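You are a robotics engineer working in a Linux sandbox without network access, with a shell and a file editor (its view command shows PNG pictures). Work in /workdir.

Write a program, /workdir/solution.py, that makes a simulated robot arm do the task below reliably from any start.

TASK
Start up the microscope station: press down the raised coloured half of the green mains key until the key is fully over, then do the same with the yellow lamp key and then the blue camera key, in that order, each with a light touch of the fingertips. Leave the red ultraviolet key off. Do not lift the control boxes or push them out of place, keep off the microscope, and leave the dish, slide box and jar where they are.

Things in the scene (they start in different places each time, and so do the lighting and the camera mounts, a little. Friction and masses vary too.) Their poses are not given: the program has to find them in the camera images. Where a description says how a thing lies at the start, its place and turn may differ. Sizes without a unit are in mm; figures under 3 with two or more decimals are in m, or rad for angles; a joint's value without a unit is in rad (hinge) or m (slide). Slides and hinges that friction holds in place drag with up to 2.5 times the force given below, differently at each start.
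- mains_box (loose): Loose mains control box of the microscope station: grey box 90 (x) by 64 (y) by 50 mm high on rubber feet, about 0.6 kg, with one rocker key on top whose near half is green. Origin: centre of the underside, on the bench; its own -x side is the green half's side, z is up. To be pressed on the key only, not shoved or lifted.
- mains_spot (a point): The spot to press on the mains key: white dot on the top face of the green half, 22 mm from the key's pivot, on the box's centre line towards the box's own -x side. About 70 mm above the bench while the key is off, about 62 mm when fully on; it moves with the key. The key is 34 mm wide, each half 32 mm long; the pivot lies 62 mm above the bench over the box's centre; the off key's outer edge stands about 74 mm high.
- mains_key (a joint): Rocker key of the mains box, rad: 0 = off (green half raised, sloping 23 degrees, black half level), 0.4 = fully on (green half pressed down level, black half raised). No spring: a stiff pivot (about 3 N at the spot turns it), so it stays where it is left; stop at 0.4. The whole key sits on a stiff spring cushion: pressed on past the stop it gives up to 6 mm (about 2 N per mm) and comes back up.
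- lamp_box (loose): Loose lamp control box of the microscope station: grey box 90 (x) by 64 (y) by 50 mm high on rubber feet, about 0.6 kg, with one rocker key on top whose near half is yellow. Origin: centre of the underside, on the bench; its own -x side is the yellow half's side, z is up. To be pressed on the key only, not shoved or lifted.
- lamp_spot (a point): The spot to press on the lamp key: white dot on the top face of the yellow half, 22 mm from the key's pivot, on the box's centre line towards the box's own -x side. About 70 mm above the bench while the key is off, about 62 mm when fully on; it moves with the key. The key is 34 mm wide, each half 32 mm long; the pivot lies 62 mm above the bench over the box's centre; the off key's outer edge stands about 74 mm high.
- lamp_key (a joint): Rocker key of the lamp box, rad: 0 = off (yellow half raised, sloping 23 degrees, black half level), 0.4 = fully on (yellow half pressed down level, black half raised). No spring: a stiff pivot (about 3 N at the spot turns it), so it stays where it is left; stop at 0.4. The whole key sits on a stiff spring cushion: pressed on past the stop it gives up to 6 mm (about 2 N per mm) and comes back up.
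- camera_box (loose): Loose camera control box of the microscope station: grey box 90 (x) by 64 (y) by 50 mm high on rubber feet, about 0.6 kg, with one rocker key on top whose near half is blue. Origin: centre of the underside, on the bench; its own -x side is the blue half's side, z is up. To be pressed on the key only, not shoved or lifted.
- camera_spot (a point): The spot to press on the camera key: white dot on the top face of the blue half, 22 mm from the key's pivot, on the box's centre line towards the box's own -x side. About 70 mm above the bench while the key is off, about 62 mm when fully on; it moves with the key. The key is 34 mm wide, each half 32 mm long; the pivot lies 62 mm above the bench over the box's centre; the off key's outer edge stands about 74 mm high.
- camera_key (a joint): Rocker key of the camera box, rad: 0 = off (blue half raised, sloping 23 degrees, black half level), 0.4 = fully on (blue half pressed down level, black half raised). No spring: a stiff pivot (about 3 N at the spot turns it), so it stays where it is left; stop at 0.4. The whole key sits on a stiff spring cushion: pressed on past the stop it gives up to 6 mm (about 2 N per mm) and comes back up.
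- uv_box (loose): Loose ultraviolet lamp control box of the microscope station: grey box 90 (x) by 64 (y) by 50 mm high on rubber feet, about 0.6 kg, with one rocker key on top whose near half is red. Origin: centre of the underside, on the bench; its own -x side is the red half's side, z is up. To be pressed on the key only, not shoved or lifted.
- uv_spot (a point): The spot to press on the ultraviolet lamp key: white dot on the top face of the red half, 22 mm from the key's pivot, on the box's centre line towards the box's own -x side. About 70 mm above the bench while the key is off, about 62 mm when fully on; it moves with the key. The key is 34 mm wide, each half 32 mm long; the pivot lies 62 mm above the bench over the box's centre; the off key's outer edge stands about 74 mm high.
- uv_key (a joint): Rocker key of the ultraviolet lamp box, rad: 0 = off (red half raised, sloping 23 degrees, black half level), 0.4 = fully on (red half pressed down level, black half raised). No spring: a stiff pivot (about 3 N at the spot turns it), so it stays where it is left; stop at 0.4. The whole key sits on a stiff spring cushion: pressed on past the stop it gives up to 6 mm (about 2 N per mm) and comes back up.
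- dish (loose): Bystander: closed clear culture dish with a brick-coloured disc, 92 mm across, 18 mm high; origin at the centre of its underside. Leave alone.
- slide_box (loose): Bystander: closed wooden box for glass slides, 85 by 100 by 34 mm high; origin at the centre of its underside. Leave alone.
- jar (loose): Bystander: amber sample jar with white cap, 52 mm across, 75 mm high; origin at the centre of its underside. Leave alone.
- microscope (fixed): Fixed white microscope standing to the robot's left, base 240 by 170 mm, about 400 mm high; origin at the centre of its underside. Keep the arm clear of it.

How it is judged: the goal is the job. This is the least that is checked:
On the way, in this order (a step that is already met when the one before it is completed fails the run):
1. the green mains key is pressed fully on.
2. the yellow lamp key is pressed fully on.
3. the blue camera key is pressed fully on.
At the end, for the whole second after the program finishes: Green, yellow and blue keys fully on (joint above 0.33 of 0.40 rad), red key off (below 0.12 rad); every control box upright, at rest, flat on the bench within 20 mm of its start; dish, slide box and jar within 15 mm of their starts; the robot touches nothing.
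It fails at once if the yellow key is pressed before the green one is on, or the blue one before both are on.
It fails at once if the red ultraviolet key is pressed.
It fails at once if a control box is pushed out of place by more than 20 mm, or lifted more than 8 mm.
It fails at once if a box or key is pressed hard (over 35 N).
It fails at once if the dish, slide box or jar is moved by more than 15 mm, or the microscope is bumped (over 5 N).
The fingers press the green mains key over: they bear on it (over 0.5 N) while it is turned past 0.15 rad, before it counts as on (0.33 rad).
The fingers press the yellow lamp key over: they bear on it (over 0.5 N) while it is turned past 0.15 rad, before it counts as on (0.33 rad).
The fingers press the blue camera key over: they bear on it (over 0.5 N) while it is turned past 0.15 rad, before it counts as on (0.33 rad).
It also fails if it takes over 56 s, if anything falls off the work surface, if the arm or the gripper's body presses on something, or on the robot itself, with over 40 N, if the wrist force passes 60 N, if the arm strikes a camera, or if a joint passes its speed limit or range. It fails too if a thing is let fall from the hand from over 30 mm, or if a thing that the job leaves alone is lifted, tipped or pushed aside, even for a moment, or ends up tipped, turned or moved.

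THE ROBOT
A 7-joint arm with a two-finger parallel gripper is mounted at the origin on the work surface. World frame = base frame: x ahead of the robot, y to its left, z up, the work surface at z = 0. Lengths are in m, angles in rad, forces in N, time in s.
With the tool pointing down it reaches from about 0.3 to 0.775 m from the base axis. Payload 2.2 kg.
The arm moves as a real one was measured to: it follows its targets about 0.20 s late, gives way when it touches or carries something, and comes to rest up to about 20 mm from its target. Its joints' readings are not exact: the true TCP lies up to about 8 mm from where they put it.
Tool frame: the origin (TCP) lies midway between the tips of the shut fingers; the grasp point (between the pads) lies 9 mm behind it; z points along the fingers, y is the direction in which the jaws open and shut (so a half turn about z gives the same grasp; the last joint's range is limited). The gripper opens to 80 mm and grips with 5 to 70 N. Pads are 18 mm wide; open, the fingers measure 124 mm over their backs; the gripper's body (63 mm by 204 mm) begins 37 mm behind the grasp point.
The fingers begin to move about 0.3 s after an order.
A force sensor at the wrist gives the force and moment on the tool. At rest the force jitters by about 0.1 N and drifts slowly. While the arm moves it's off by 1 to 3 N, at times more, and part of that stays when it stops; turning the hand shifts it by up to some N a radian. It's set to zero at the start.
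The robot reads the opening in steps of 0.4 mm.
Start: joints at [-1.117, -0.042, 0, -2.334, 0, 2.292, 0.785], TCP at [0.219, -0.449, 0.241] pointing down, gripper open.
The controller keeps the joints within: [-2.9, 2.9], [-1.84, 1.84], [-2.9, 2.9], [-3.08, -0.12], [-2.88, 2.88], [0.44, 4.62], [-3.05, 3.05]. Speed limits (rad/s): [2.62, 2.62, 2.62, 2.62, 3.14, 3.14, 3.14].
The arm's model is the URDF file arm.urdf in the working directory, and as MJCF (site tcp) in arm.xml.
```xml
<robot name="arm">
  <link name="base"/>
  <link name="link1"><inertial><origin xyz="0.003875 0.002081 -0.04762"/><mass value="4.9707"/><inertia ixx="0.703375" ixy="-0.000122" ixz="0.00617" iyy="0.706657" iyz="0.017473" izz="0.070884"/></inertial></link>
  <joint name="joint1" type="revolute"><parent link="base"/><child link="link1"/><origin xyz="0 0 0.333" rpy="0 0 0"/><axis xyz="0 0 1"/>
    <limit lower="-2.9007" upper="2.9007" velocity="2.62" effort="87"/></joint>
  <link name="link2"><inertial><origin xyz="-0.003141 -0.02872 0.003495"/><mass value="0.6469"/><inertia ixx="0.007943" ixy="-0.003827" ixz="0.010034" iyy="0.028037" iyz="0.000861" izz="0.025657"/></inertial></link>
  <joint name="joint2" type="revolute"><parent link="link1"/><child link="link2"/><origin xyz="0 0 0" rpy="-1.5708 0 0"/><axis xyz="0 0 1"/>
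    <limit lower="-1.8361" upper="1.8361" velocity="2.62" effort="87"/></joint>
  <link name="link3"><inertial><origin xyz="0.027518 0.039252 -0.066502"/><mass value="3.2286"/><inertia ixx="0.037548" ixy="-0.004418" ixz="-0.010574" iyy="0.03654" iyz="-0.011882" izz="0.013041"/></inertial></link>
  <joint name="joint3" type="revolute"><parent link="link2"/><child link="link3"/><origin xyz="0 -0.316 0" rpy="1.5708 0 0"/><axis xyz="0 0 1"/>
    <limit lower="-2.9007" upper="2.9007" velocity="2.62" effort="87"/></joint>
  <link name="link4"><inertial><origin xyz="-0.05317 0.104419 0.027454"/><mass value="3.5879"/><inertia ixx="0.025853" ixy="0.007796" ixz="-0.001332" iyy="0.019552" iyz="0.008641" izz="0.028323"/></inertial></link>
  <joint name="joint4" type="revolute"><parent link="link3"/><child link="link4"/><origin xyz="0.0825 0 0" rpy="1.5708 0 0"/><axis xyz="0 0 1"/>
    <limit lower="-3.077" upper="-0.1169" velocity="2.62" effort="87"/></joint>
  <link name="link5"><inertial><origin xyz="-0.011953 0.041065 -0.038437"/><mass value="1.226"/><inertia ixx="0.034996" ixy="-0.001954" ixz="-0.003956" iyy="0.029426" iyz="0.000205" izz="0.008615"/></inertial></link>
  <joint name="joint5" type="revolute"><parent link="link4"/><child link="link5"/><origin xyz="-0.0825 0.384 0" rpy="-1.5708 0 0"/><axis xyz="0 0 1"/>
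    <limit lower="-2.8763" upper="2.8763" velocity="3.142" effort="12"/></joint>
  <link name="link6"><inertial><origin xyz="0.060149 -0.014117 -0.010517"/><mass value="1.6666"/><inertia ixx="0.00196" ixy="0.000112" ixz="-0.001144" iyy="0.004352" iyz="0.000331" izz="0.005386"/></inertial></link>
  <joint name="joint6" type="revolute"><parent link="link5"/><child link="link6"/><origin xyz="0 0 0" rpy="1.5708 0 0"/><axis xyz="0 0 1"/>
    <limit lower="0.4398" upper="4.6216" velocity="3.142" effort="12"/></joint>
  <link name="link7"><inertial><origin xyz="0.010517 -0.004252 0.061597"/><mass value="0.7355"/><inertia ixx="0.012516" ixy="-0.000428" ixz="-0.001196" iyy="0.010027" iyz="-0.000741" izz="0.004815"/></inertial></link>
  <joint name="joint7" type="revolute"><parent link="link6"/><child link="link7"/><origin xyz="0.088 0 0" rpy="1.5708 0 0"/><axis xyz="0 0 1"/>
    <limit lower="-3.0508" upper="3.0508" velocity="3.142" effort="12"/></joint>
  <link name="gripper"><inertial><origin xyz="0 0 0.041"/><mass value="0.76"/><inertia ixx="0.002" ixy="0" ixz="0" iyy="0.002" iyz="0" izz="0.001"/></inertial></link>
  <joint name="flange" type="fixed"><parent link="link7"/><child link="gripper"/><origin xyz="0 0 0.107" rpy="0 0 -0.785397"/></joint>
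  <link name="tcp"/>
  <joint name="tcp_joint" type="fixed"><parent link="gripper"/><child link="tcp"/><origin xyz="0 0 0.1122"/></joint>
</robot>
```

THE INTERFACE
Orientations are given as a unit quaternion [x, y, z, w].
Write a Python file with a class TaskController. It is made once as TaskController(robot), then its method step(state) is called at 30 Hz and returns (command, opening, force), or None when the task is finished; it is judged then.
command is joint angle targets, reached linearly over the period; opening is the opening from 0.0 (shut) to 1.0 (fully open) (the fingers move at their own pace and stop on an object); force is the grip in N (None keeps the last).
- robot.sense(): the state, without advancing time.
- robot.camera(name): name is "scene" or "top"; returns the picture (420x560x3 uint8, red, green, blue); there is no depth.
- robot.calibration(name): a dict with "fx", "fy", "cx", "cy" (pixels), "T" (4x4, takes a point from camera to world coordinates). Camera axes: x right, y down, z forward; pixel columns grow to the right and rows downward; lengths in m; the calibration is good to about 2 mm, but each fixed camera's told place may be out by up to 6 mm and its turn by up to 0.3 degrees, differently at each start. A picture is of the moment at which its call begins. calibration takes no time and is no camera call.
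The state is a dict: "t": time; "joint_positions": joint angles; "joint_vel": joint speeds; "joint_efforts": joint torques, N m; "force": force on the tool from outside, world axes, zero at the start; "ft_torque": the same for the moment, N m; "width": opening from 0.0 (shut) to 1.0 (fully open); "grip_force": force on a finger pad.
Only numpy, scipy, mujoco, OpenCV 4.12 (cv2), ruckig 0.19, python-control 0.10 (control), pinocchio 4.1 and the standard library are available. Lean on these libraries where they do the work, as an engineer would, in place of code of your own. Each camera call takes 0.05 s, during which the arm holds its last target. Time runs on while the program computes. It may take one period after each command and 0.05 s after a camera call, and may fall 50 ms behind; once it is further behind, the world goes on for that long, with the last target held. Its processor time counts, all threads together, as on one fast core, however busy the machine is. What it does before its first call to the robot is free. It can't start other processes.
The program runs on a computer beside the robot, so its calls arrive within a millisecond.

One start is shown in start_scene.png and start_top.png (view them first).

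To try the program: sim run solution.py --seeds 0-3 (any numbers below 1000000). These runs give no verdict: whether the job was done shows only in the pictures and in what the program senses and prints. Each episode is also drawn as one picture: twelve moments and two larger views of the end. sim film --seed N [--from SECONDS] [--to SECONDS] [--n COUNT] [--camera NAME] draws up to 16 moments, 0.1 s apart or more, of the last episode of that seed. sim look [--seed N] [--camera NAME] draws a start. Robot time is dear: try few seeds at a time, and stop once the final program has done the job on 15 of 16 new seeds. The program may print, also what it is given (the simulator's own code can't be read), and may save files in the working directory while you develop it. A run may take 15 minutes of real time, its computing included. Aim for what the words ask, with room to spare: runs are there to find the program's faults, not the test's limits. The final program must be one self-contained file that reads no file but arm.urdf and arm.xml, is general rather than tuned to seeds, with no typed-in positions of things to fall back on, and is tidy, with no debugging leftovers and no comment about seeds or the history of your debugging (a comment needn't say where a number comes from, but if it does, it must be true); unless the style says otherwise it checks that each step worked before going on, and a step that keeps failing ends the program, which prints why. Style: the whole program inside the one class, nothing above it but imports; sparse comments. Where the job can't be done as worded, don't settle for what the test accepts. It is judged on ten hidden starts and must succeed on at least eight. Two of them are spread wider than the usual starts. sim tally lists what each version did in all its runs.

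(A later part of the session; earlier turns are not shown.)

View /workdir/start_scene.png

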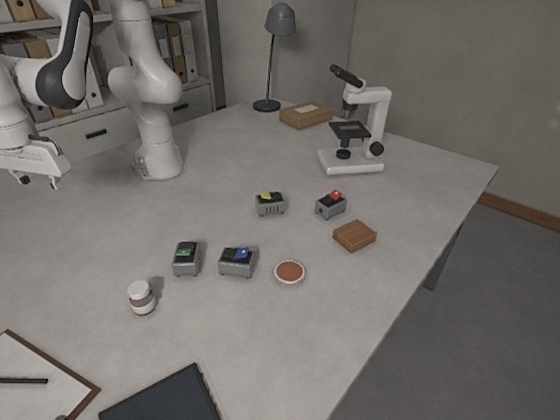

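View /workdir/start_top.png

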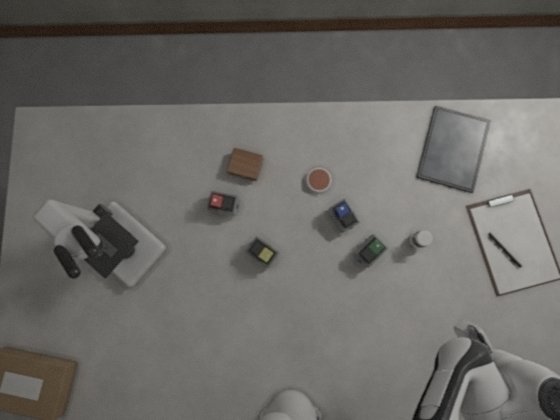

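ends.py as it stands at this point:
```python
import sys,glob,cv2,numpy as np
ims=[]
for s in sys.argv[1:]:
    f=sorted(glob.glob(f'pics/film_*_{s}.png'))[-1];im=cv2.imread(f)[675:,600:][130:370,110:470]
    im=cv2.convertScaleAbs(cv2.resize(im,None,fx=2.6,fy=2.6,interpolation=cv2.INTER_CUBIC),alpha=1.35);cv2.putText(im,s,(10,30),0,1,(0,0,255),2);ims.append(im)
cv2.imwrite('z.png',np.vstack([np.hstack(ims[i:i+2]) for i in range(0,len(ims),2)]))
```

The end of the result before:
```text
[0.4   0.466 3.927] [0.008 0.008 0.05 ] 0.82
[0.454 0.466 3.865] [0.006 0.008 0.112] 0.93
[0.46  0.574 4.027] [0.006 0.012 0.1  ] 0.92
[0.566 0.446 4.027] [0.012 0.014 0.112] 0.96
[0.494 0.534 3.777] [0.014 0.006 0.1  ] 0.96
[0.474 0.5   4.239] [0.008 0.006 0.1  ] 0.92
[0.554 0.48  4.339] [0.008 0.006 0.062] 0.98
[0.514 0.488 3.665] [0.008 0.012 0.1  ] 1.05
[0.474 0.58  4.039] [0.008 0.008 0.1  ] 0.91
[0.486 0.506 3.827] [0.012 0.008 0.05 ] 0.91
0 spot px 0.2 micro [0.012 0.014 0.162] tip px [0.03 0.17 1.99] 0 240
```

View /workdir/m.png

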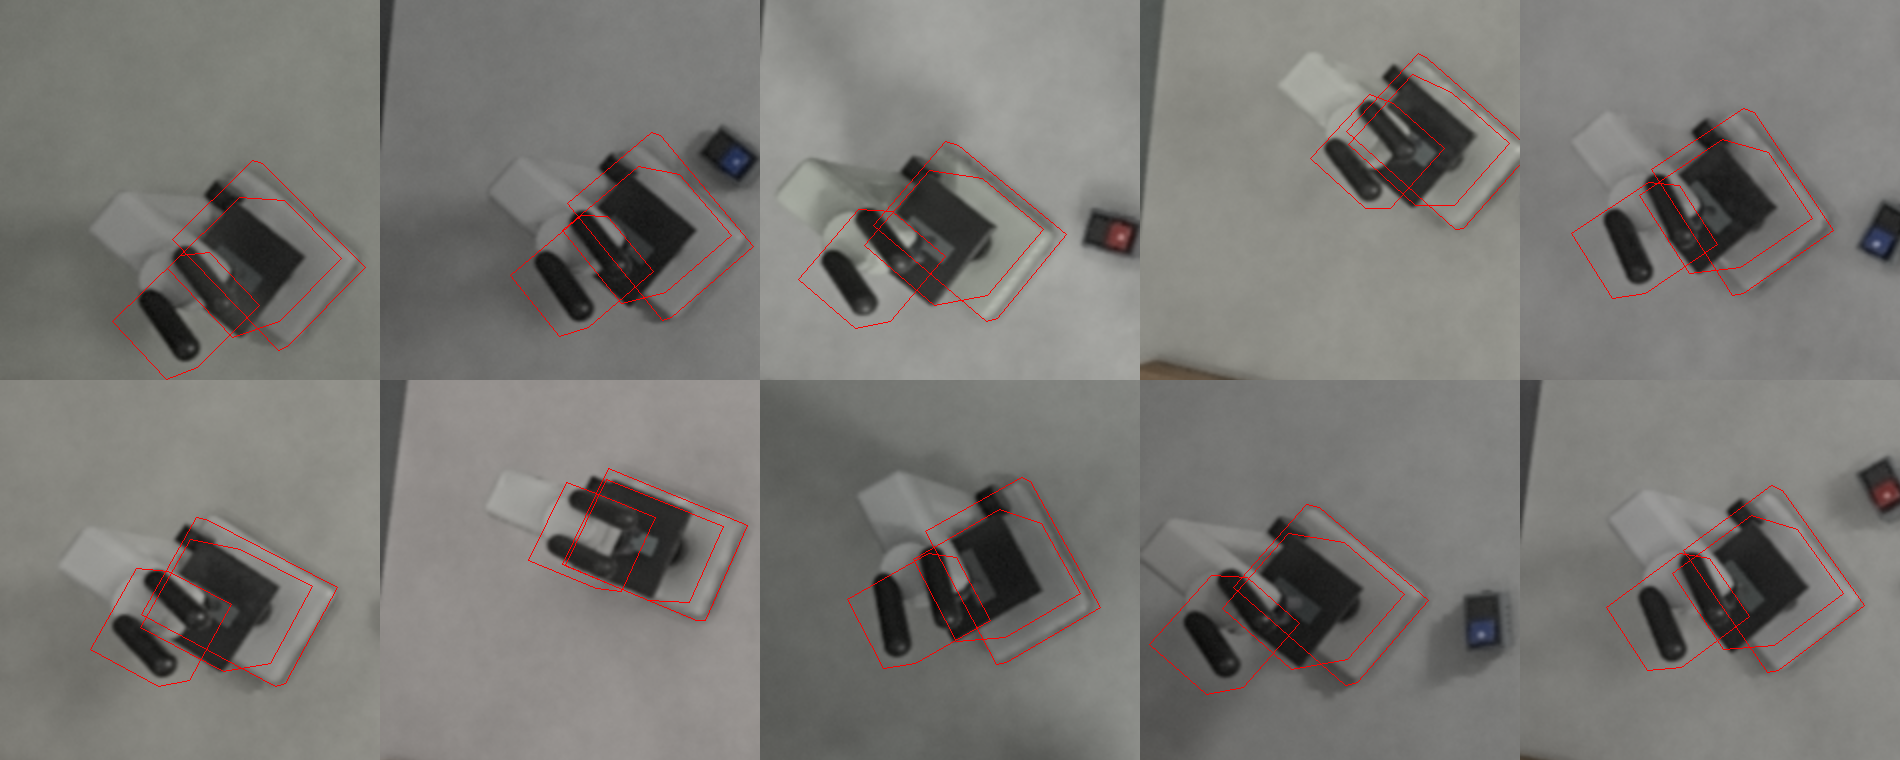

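```bash
cd /workdir; cat solution.py; awk 'length>120' solution.py; sim run solution.py --seeds 200-207 | grep -v drawn; python ends.py 200 201 202 203 204 205 206 207
```

View /workdir/z.png

```text
from itertools import product

import cv2
import mujoco
import numpy as np
from ruckig import InputParameter, Ruckig, Synchronization, Trajectory
from scipy.ndimage import map_coordinates
from scipy.optimize import least_squares
from scipy.spatial.transform import Rotation


class TaskController:
    """Finds the keys and the microscope, then presses each key by feel and checks it by sight."""

    DT = 1 / 30
    KEY_HUES = {"green": 128, "yellow": 50, "blue": 225}  # in the order of pressing
    PIVOT_Z = 0.062
    KEY_SWING = 0.4
    SPOT_RADIUS = 0.022
    HOVER_Z = 0.16
    SLOW_Z = 0.092
    MISSED_Z = 0.05
    PRESS_SPEED = 0.014
    FORCE_LIMIT = 12.0
    ATTEMPTS = 3
    WANTED_GAP = 0.05
    LEAST_GAP = 0.01

    # Spheres (x, y, z, radius) around the arm, in the frame of each body.
    ARM_SPHERES = {
        "link4": [(0, 0, 0, 0.09), (-0.0825, 0.1, 0, 0.065)],
        "link5": [(0, 0, -0.23, 0.065), (0, 0.03, -0.18, 0.06), (0, 0.07, -0.12, 0.05),
                  (0, 0.08, -0.06, 0.05), (0, 0.075, 0, 0.06)],
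        "link6": [(0, 0, 0, 0.06), (0.088, 0.04, 0, 0.052), (0.088, -0.01, 0, 0.055)],
        "link7": [(0, 0, 0.08, 0.05), (0.04, 0.04, 0.085, 0.035)],
        "gripper": [(0, y, 0.035, 0.04) for y in (-0.075, -0.038, 0, 0.038, 0.075)],
    }
    # Boxes (low corner, high corner) around the microscope's base, stage, column, head and
    # eyepieces, in its own frame with x towards the front.
    MICROSCOPE_BOXES = np.array([
        [(-0.12, -0.085, 0), (0.12, 0.085, 0.04)],
        [(-0.05, -0.068, 0), (0.083, 0.068, 0.165)],
        [(-0.125, -0.085, 0), (-0.04, 0.085, 0.32)],
        [(-0.05, -0.045, 0.16), (0.055, 0.045, 0.37)],
        [(0.03, -0.048, 0.335), (0.115, 0.048, 0.40)],
    ])

    def __init__(self, robot):
        self.robot = robot
        self.model = mujoco.MjModel.from_xml_path("arm.xml")
        self.data = mujoco.MjData(self.model)
        self.limits = self.model.jnt_range + [0.1, -0.1]
        self.sphere_bodies = [self.model.body(name).id
                              for name, spheres in self.ARM_SPHERES.items() for _ in spheres]
        self.spheres = np.vstack(list(self.ARM_SPHERES.values()))
        self.cameras = {name: robot.calibration(name) for name in ("top", "scene")}
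        self.state = robot.sense()
        self.goal = np.array(self.state["joint_positions"])
        self.microscope = None
        self.backdrop = None
        self.tip_shift = None
        self.job = self.run()

    def step(self, state):
        self.state = state
        try:
            next(self.job)
        except StopIteration:
            return None
        except RuntimeError as reason:
            print(f"Stopped: {reason}.")
            return None
        return self.goal, 0.0, 20.0

    # ---- The job: generators that set self.goal and yield once a period

    def run(self):
        pictures = {name: self.look(name) for name in self.cameras}
        self.backdrop = pictures["scene"].mean(axis=2) / 100
        self.microscope = self.find_microscope(pictures)
        boxes = {colour: self.find_box(pictures, colour) for colour in self.KEY_HUES}
        for colour, box in boxes.items():
            yield from self.switch_on(colour, box)

    def switch_on(self, colour, box):
        yield from self.travel(self.choose_posture(self.aim(box, self.SPOT_RADIUS)))
        yield from self.come_to_rest()
        self.sight_fingertips(self.look("scene"))
        for attempt in range(self.ATTEMPTS):
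            # A key that stuck is tried further from its pivot.
            spot = self.aim(box, self.SPOT_RADIUS + 0.007 * attempt)
            stroke = yield from self.press(spot)
            yield from self.rise()
            yield from self.come_to_rest()
            angle, moved = self.inspect(self.look("scene"), box)
            # The picture shows the angle only roughly, so a key's full stroke counts as well.
            on = angle > 0.32 or 0.009 < stroke < 0.016
            print(f"The {colour} key is {'on' if on else 'not on'}: stroke {1000 * stroke:.1f} mm, "
                  f"seen at {angle:.2f} rad, box moved {1000 * moved:.1f} mm.")
            if on:
                return
        raise RuntimeError(f"the {colour} key did not go over in {self.ATTEMPTS} presses")

    def aim(self, box, radius):
        """Where to send the TCP, blending the two cameras' views of the spot."""
        top, scene = (self.place(box[name], np.array([-radius, 0, 0]))[:2] for name in ("top", "scene"))
        along = self.scene_direction(top)
        across = np.array([-along[1], along[0]])
        if self.tip_shift is None:
            difference, trust_across, trust_along = scene - top, 0.5, 0.3
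        else:
            difference, trust_across, trust_along = scene - self.tip_shift - top, 0.95, 0.8
        return top + trust_across * (difference @ across) * across + trust_along * (difference @ along) * along

    def press(self, spot):
        """Lowers the fingertips on a spot until the key's stop is felt; returns how far the key stays down."""
        point, turn = self.tool_pose(self.goal)
        forces, zero = [], self.state["force"]
        speed, touch_z, force_limit = 0.0, None, self.FORCE_LIMIT
        while self.tip()[2] > self.MISSED_Z and point[2] > self.MISSED_Z - 0.045:
            tip = self.tip()
            if tip[2] > self.SLOW_Z:
                forces.append(self.state["force"])
                zero = np.median(forces[-12:], axis=0)
            force = self.state["force"] - zero
            if force[2] > force_limit:
                break
            if touch_z is None or force[2] < 1:
                touch_z = tip[2] if force[2] > 1.5 and tip[2] < self.SLOW_Z else None
                point[:2] += 1.6 * self.DT * (spot - tip[:2])
            else:
                point[:2] += self.give_way(force)
                if touch_z - tip[2] > 0.005:
                    # The key is turning at a steady load, so a clear rise above that is its stop.
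                    force_limit = min(force_limit, max(force[2] + 4, 7))
            speed = np.clip(1.6 * (tip[2] - self.SLOW_Z), self.PRESS_SPEED, min(0.07, speed + 0.01))
            point[2] -= speed * self.DT
            self.reach(point, turn)
            yield
        yield from self.release(zero)
        return 0.0 if touch_z is None else touch_z - self.tip()[2]

    def release(self, zero):
        """Takes the load off slowly, straight up from where the fingertips really are."""
        point, turn = self.tool_pose(self.goal)
        for _ in range(60):
            force = self.state["force"] - zero
            if force[2] < 1:
                return
            point[:2] += self.give_way(force) + 2.5 * self.DT * (self.tip() - point)[:2]
            point[2] += 0.025 * self.DT
            self.reach(point, turn)
            yield

    def give_way(self, force):
        """Sideways step that keeps the fingertips from dragging the box."""
        return 0.004 * self.DT * (force[:2] - np.clip(force[:2], -0.7, 0.7))

    # ---- Motion

    def tool_pose(self, q):
        self.data.qpos[:] = q
        mujoco.mj_kinematics(self.model, self.data)
        return self.data.site_xpos[0].copy(), self.data.site_xmat[0].reshape(3, 3).copy()

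    def tip(self):
        return self.tool_pose(self.state["joint_positions"])[0]

    def solve(self, point, turn, guess):
        """Joint angles for a tool pose, with joint 3 as in the guess; None if out of reach."""
        q = guess.copy()
        jacobian = np.zeros((6, 7))
        for _ in range(40):
            here, now = self.tool_pose(q)
            error = np.r_[point - here, Rotation.from_matrix(turn @ now.T).as_rotvec()]
            if np.abs(error).max() < 1e-5:
                return q
            mujoco.mj_comPos(self.model, self.data)
            mujoco.mj_jacSite(self.model, self.data, jacobian[:3], jacobian[3:], 0)
            jacobian[:, 2] = 0
            change = jacobian.T @ np.linalg.solve(jacobian @ jacobian.T + 1e-4 * np.eye(6), error)
            q = q + change / max(1, 2 * np.abs(change).max())
        return None

    def reach(self, point, turn):
        q = self.solve(point, turn, self.goal)
        if q is None:
            raise RuntimeError("the key is out of reach")
        self.goal = q

    def gap(self, q):
        """Distance between the arm and the microscope."""
        self.tool_pose(q)
        frames = self.data.xmat[self.sphere_bodies].reshape(-1, 3, 3)
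        centres = self.data.xpos[self.sphere_bodies] + np.einsum("nij,nj->ni", frames, self.spheres[:, :3])
        local = self.place([0, 0, -self.microscope[2]], centres - [*self.microscope[:2], 0])[:, None]
        nearest = np.clip(local, self.MICROSCOPE_BOXES[:, 0], self.MICROSCOPE_BOXES[:, 1])
        return (np.linalg.norm(local - nearest, axis=2) - self.spheres[:, 3:]).min()

    def choose_posture(self, spot):
        """Hover posture clear of the microscope; if it can be, upright and facing the scene camera."""
        bearing = np.arctan2(spot[1], spot[0])
        down = Rotation.from_euler("xz", [np.pi, bearing])
        away = np.arctan2(spot[1] - self.microscope[1], spot[0] - self.microscope[0])
        leans = [(0, away), *product((0.1, 0.2, 0.3), (away, away - 0.7))]
        options = []
        for (lean, heading), swivel in product(leans, (0, -0.4, 0.4, -0.9, 0.9)):
            turn = (Rotation.from_rotvec([-lean * np.sin(heading), lean * np.cos(heading), 0]) * down).as_matrix()
            guess = np.array([bearing - swivel, 0.3, swivel, -2.0, 0, 2.3, np.pi / 4])
            column = [self.solve([*spot, z], turn, guess) for z in np.linspace(self.HOVER_Z, self.MISSED_Z, 3)]
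            if any(q is None for q in column):
                continue
            for spin in np.radians(np.arange(-90, 91, 15)):
                postures = np.array(column) + spin * np.eye(7)[6]
                gap = min(self.gap(q) for q in postures)
                if gap < self.LEAST_GAP or np.any(postures != np.clip(postures, *self.limits.T)):
                    continue
                jaw_axis = self.tool_pose(postures[0])[1][:, 1]
                askew = abs(jaw_axis[:2] @ self.scene_direction(spot))
                cost = (100 * max(0, self.WANTED_GAP - gap) + 8 * lean + abs(swivel) + askew
                        + 10 * abs(jaw_axis[2]) + 0.1 * abs(postures[0, 6] - self.goal[6]))
                options.append((cost, postures[0]))
        if not options:
            raise RuntimeError("no posture reaches the key clear of the microscope")
        return min(options, key=lambda option: option[0])[1]

    def plan(self, waypoints):
        """Joint targets, one a period, that stop at each waypoint and don't let the hand dip between."""
        request, leg, targets = InputParameter(7), Trajectory(7), []
        request.max_velocity = [0.9] * 4 + [1.4] * 3
        request.max_acceleration = [1.8] * 4 + [3.0] * 3
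        request.max_jerk = [8.0] * 7
        request.synchronization = Synchronization.Phase
        for start, end in zip(waypoints, waypoints[1:]):
            request.current_position, request.target_position = start.tolist(), end.tolist()
            Ruckig(7).calculate(request, leg)
            heights = [self.tool_pose(q)[0][2] for q in (start, end)]
            for t in np.linspace(0, leg.duration, int(leg.duration / self.DT) + 2)[1:]:
                q = np.array(leg.at_time(t)[0])
                point, turn = self.tool_pose(q)
                point[2] = np.interp(np.linalg.norm(q - start), [0, np.linalg.norm(end - start)], heights)
                targets.append(self.solve(point, turn, q))
        return targets

    def travel(self, end):
        """Moves at hover height, turning the base away from the microscope first if that is needed."""
        roomy = min(self.WANTED_GAP, self.gap(self.goal), self.gap(end)) - 0.008
        routes = [[self.goal, end]]
        for angle in (0.2, 0.4, 0.8):
            aside = -np.sign(self.microscope[1]) * angle * np.eye(7)[0]
            routes += [[self.goal, end + aside, end], [self.goal, self.goal + aside, end],
                       [self.goal, self.goal + aside, end + aside, end]]
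        for needed, route in product((roomy, self.LEAST_GAP), routes):
            targets = self.plan(route)
            if all(q is not None and self.gap(q) > needed for q in targets):
                break
        else:
            raise RuntimeError("no way to the key is clear of the microscope")
        for self.goal in targets:
            if np.linalg.norm(self.state["force"]) > 20:
                raise RuntimeError("the hand met something on its way")
            yield

    def rise(self):
        point, turn = self.tool_pose(self.goal)
        low = point[2]
        for phase in np.linspace(0, np.pi, 30)[1:]:
            point[2] = low + (self.HOVER_Z - low) * (1 - np.cos(phase)) / 2
            self.reach(point, turn)
            yield

    def come_to_rest(self):
        for count in range(45):
            if count > 10 and np.abs(self.state["joint_vel"]).max() < 0.015:
                return
            yield

    # ---- Vision

    def look(self, camera):
        return np.mean([self.robot.camera(camera) for _ in range(2)], axis=0, dtype=np.float32)

    @staticmethod
    def place(pose, points):
        """World positions of the points of a thing at pose (x, y, yaw)."""
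        c, s = np.cos(pose[2]), np.sin(pose[2])
        return points @ np.array([[c, s, 0], [-s, c, 0], [0, 0, 1]]) + [pose[0], pose[1], 0]

    @staticmethod
    def grid(xs, ys, zs):
        return np.stack(np.meshgrid(xs, ys, zs, indexing="ij"), axis=-1).reshape(-1, 3)

    def scene_direction(self, spot):
        offset = self.cameras["scene"]["T"][:2, 3] - spot
        return offset / np.linalg.norm(offset)

    def project(self, camera, points):
        c = self.cameras[camera]
        local = (points - c["T"][:3, 3]) @ c["T"][:3, :3]
        return local[..., :2] / local[..., 2:] * [c["fx"], c["fy"]] + [c["cx"], c["cy"]]

    def sample(self, camera, image, points):
        pixels = self.project(camera, points)
        return map_coordinates(image, [pixels[..., 1], pixels[..., 0]], order=1, mode="nearest")

    def contrast(self, camera, picture, white, dark, blur):
        """How much brighter, as a log ratio, each set of white points is than its dark points."""
        shade = cv2.GaussianBlur(np.log(picture.mean(axis=2) + 10), (0, 0), blur)
        return self.sample(camera, shade, white).mean(axis=-1) - self.sample(camera, shade, dark).mean(axis=-1)

    def find_microscope(self, pictures):
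        """The pose at which its dark stage and eyepieces and its white base and arm match both pictures."""
        dark = np.vstack([self.grid((-0.02, 0.02, 0.065), (-0.052, 0.052), [0.16]),
                          self.grid([0.05], (-0.028, 0.028), [0.353]), self.grid([0.085], (-0.03, 0.03), [0.372])])
        white = np.vstack([self.grid([0.105], (-0.06, 0, 0.06), [0.03]), self.grid((-0.1, -0.07, -0.04), [0], [0.3]),
                           self.grid([0.098], (-0.05, 0.05), [0.16]), self.grid([0.06], (-0.084, 0.084), [0.16])])

        def search(xs, ys, yaws, blur):
            places = self.grid(xs, ys, [0])
            points = [places[:, None, None] + [self.place([0, 0, yaw], part) for yaw in yaws]
                      for part in (white, dark)]
            scores = np.mean([self.contrast(name, pictures[name], *points, blur) for name in pictures], axis=0)
            i, j = np.unravel_index(scores.argmax(), scores.shape)
            return np.array([*places[i, :2], yaws[j]]), scores.max()

        pose, _ = search(np.arange(0.1, 0.9, 0.02), np.arange(0.2, 0.85, 0.02), np.radians(np.arange(0, 360, 15)), 2)
        steps = np.linspace(-1, 1, 21)
        pose, score = search(pose[0] + 0.06 * steps, pose[1] + 0.06 * steps, pose[2] + 0.5 * steps, 1.5)
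        if score < 0.4:
            raise RuntimeError("the microscope was not found")
        return pose

    def colour_blobs(self, picture, hue):
        """Response to key-sized patches of one hue."""
        bench = np.median(picture[140:300:4, 140:420:4], axis=(0, 1))
        balanced = cv2.GaussianBlur(picture / bench, (0, 0), 0.8)
        hues, saturation, value = cv2.split(cv2.cvtColor(balanced, cv2.COLOR_RGB2HSV))
        strength = saturation * value * np.exp(-((hues - hue) / 16) ** 2)
        return cv2.GaussianBlur(strength, (0, 0), 3) - cv2.GaussianBlur(strength, (0, 0), 8)

    def find_box(self, pictures, colour):
        """The box's pose as each camera sees it."""
        places = self.grid(np.arange(0.15, 0.85, 0.003), np.arange(-0.6, 0.6, 0.003), [0.068])
        top, scene = (self.colour_blobs(pictures[name], self.KEY_HUES[colour]) for name in ("top", "scene"))
        scene_nearby = self.sample("scene", cv2.dilate(scene, np.ones((21, 21))), places)
        scores = self.sample("top", top, places) * np.sqrt(scene_nearby.clip(1e-3))
        if scores.max() < 0.003:
            raise RuntimeError(f"the {colour} key was not found")
        centres = {"top": places[scores.argmax()]}
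        places = places[np.linalg.norm(places - centres["top"], axis=1) < 0.05]
        centres["scene"] = places[self.sample("scene", scene, places).argmax()]

        black_half = self.grid((0.025, 0.035, 0.045), (-0.015, 0, 0.015), [self.PIVOT_Z])
        grey = pictures["top"].mean(axis=2)
        yaw = min(np.radians(np.arange(0, 360, 10)),
                  key=lambda yaw: self.sample("top", grey, self.place([*centres["top"][:2], yaw], black_half)).mean())
        box = {camera: self.fit_box(camera, pictures[camera], [x + 0.015 * np.cos(yaw), y + 0.015 * np.sin(yaw), yaw])
               for camera, (x, y, _) in centres.items()}
        if abs(box["scene"][2] - box["top"][2]) > 0.4:
            raise RuntimeError(f"the cameras disagree about the {colour} key")
        return box

    def fit_box(self, camera, picture, pose):
        for _ in range(2):
            patch = self.box_patch(camera, picture, pose)
            pose = least_squares(lambda p: self.mismatch(camera, self.box_parts(p, 0), *patch), pose,
                                 x_scale=[0.003, 0.003, 0.1], ftol=1e-3).x
        return pose

    def inspect(self, picture, box):
        """The key's angle, and how far the box has moved since the start."""
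        patch = self.box_patch("scene", picture, box["scene"])
        fit = least_squares(lambda p: self.mismatch("scene", self.box_parts(p[:3], p[3]), *patch),
                            [*box["scene"], self.KEY_SWING / 2], x_scale=[0.003, 0.003, 0.1, 0.1], ftol=1e-3).x
        return fit[3], np.linalg.norm(fit[:2] - box["scene"][:2])

    def sight_fingertips(self, picture):
        """If the black pads are in view, notes how far from the joint readings the scene camera sees them."""
        point, turn = self.tool_pose(self.state["joint_positions"])
        facing, askew = self.scene_direction(point[:2]) @ turn[:2, :2]
        if abs(askew) > 0.5:
            return

        def at(part):
            return part @ turn.T + point

        face = [0.0085 * np.sign(facing)]
        white = at(self.grid(face, (-0.0105, 0.0105), (-0.003, -0.008, -0.013)))
        dark = at(self.grid(face, (-0.004, 0, 0.004), (-0.003, -0.01, -0.017)))
        steps = np.arange(-0.026, 0.027, 0.002)
        shifts = self.grid(steps, steps, [0])
        scores = self.contrast("scene", picture, shifts[:, None] + white, shifts[:, None] + dark, 0.4)
        rough = shifts[scores.argmax()]

        pads = self.grid((-0.0085, 0.0085), (-0.008, 0.008), (-0.015, 0))
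        finger = np.vstack([self.grid((-0.009, 0.009), (0.008, 0.0115), [0]),
                            self.grid((-0.009, 0.009), (0.008, 0.016), [-0.018])])
        side = np.copysign(1, askew)
        parts = [at(finger * [1, -side, 1]), at(pads), at(finger * [1, side, 1])]
        outline = at(self.grid((-0.009, 0.009), (-0.012, 0.012), (-0.019, 0.004)))
        pixels, colours = self.patch("scene", picture, outline + rough)
        behind = self.backdrop[pixels[:, 1], pixels[:, 0]]
        shift = least_squares(lambda s: self.mismatch("scene", [p + [*s, 0] for p in parts], pixels, colours, behind),
                              rough[:2], x_scale=0.003, ftol=1e-3).x
        if scores.max() > 0.4 and np.linalg.norm(shift - rough[:2]) < 0.015:
            self.tip_shift = shift

    def box_parts(self, pose, angle):
        """Corners of the housing, the dark lid, the key's halves and the dot, back to front."""
        parts = [self.grid((-0.044, 0.044), (-0.031, 0.031), (0.005, 0.048)),
                 self.grid((-0.038, 0.038), (-0.0245, 0.0245), [0.052])]
        half = self.grid((0, 0.031), (-0.017, 0.017), (-0.0033, 0.0007))
        dot = self.grid((-0.003, 0.003), (-0.003, 0.003), [0.0007]) - [self.SPOT_RADIUS, 0, 0]
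        slope = self.KEY_SWING - angle
        for part, tilt in ((half, -angle), (half * [-1, 1, 1], slope), (dot, slope)):
            parts.append(Rotation.from_rotvec([0, tilt, 0]).apply(part) + [0, 0, self.PIVOT_Z])
        return [self.place(pose, part) for part in parts]

    def box_patch(self, camera, picture, pose):
        outline = np.vstack([self.grid((-0.046, 0.046), (-0.033, 0.033), [0.046]),
                             self.grid((-0.036, 0.036), (-0.022, 0.022), [0.078])])
        pixels, colours = self.patch(camera, picture, self.place(pose, outline))
        # A key can be as bright as the bench behind it, so colour counts for more than brightness.
        grey = colours.mean(axis=1, keepdims=True)
        return pixels, grey + 5 * (colours - grey)

    def patch(self, camera, picture, points):
        """The pixels under the hull of some points, and their colours."""
        mask = np.zeros(picture.shape[:2], np.uint8)
        cv2.fillConvexPoly(mask, cv2.convexHull(self.project(camera, points).round().astype(np.int32)), 1)
        rows, columns = np.nonzero(cv2.dilate(mask, None))
        return np.c_[columns, rows], picture[rows, columns]

    def mismatch(self, camera, parts, pixels, colours, behind=1.0):
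        """What is left of a patch after painting convex parts on it, each in its best-fitting colour."""
        layers = np.ones((1, len(pixels))) * behind
        for part in parts:
            outline = self.project(camera, part)
            outline = outline[cv2.convexHull(outline.astype(np.float32), returnPoints=False)[:, 0]]
            edges = np.roll(outline, -1, axis=0) - outline
            normals = edges[:, ::-1] * [-1, 1] / (np.linalg.norm(edges, axis=1, keepdims=True) + 1e-9)
            depth = (normals @ pixels.T - np.sum(normals * outline, axis=1, keepdims=True)).min(axis=0)
            cover = 0.5 + 0.5 * np.tanh(depth / 0.8)
            layers = np.vstack([layers * (1 - cover), cover])
        paint = np.linalg.solve(layers @ layers.T + 1e-3 * np.eye(len(layers)), layers @ colours)
        return (layers.T @ paint - colours).ravel()
seed 200: ran (30.84 s, 0.54 s of it while the program computed)
  peaks (forces smoothed over 0.04 s; joint_speed as a share of its limit): {'wrist_N': 10.05, 'joint_speed': 0.43}
  printed:
    The green key is on: stroke 10.7 mm, seen at 0.38 rad, box moved 0.3 mm.
    The yellow key is on: stroke 11.0 mm, seen at 0.33 rad, box moved 0.2 mm.
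    The blue key is on: stroke 11.4 mm, seen at 0.36 rad, box moved 0.6 mm.
seed 201: ran (31.81 s, 0.54 s of it while the program computed)
  peaks (forces smoothed over 0.04 s; joint_speed as a share of its limit): {'wrist_N': 10.2, 'joint_speed': 0.35}
  printed:
    The green key is on: stroke 10.9 mm, seen at 0.36 rad, box moved 0.2 mm.
    The yellow key is on: stroke 11.2 mm, seen at 0.44 rad, box moved 1.9 mm.
    The blue key is on: stroke 10.6 mm, seen at 0.40 rad, box moved 0.2 mm.
seed 202: ran (29.71 s, 0.54 s of it while the program computed)
  peaks (forces smoothed over 0.04 s; joint_speed as a share of its limit): {'wrist_N': 9.92, 'joint_speed': 0.35}
  printed:
    The green key is on: stroke 10.8 mm, seen at 0.37 rad, box moved 0.4 mm.
    The yellow key is on: stroke 11.1 mm, seen at 0.35 rad, box moved 0.9 mm.
    The blue key is on: stroke 10.7 mm, seen at 0.38 rad, box moved 0.2 mm.
seed 203: ran (30.23 s, 0.53 s of it while the program computed)
  peaks (forces smoothed over 0.04 s; joint_speed as a share of its limit): {'wrist_N': 9.73, 'joint_speed': 0.35}
  printed:
    The green key is on: stroke 11.2 mm, seen at 0.37 rad, box moved 0.3 mm.
    The yellow key is on: stroke 11.4 mm, seen at 0.38 rad, box moved 1.2 mm.
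    The blue key is on: stroke 11.4 mm, seen at 0.41 rad, box moved 0.3 mm.
seed 204: ran (30.53 s, 0.53 s of it while the program computed)
  peaks (forces smoothed over 0.04 s; joint_speed as a share of its limit): {'wrist_N': 8.53, 'joint_speed': 0.46}
  printed:
    The green key is on: stroke 10.7 mm, seen at 0.37 rad, box moved 0.3 mm.
    The yellow key is on: stroke 10.4 mm, seen at 0.42 rad, box moved 0.3 mm.
    The blue key is on: stroke 11.1 mm, seen at 0.43 rad, box moved 1.3 mm.
seed 205: ran (30.99 s, 0.53 s of it while the program computed)
  peaks (forces smoothed over 0.04 s; joint_speed as a share of its limit): {'wrist_N': 10.37, 'joint_speed': 0.43}
  printed:
    The green key is on: stroke 10.7 mm, seen at 0.38 rad, box moved 0.7 mm.
    The yellow key is on: stroke 10.4 mm, seen at 0.36 rad, box moved 0.4 mm.
    The blue key is on: stroke 10.6 mm, seen at 0.37 rad, box moved 0.5 mm.
seed 206: ran (30.02 s, 0.56 s of it while the program computed)
  peaks (forces smoothed over 0.04 s; joint_speed as a share of its limit): {'wrist_N': 10.44, 'joint_speed': 0.31}
  printed:
    The green key is on: stroke 11.3 mm, seen at 0.40 rad, box moved 0.4 mm.
    The yellow key is on: stroke 11.5 mm, seen at 0.40 rad, box moved 0.9 mm.
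    The blue key is on: stroke 11.2 mm, seen at 0.40 rad, box moved 0.4 mm.
seed 207: ran (29.8 s, 0.5 s of it while the program computed)
  peaks (forces smoothed over 0.04 s; joint_speed as a share of its limit): {'wrist_N': 9.63, 'joint_speed': 0.45}
  printed:
    The green key is on: stroke 10.4 mm, seen at 0.36 rad, box moved 0.1 mm.
    The yellow key is on: stroke 10.6 mm, seen at 0.41 rad, box moved 1.5 mm.
    The blue key is on: stroke 11.0 mm, seen at 0.38 rad, box moved 0.1 mm.
8 run
```

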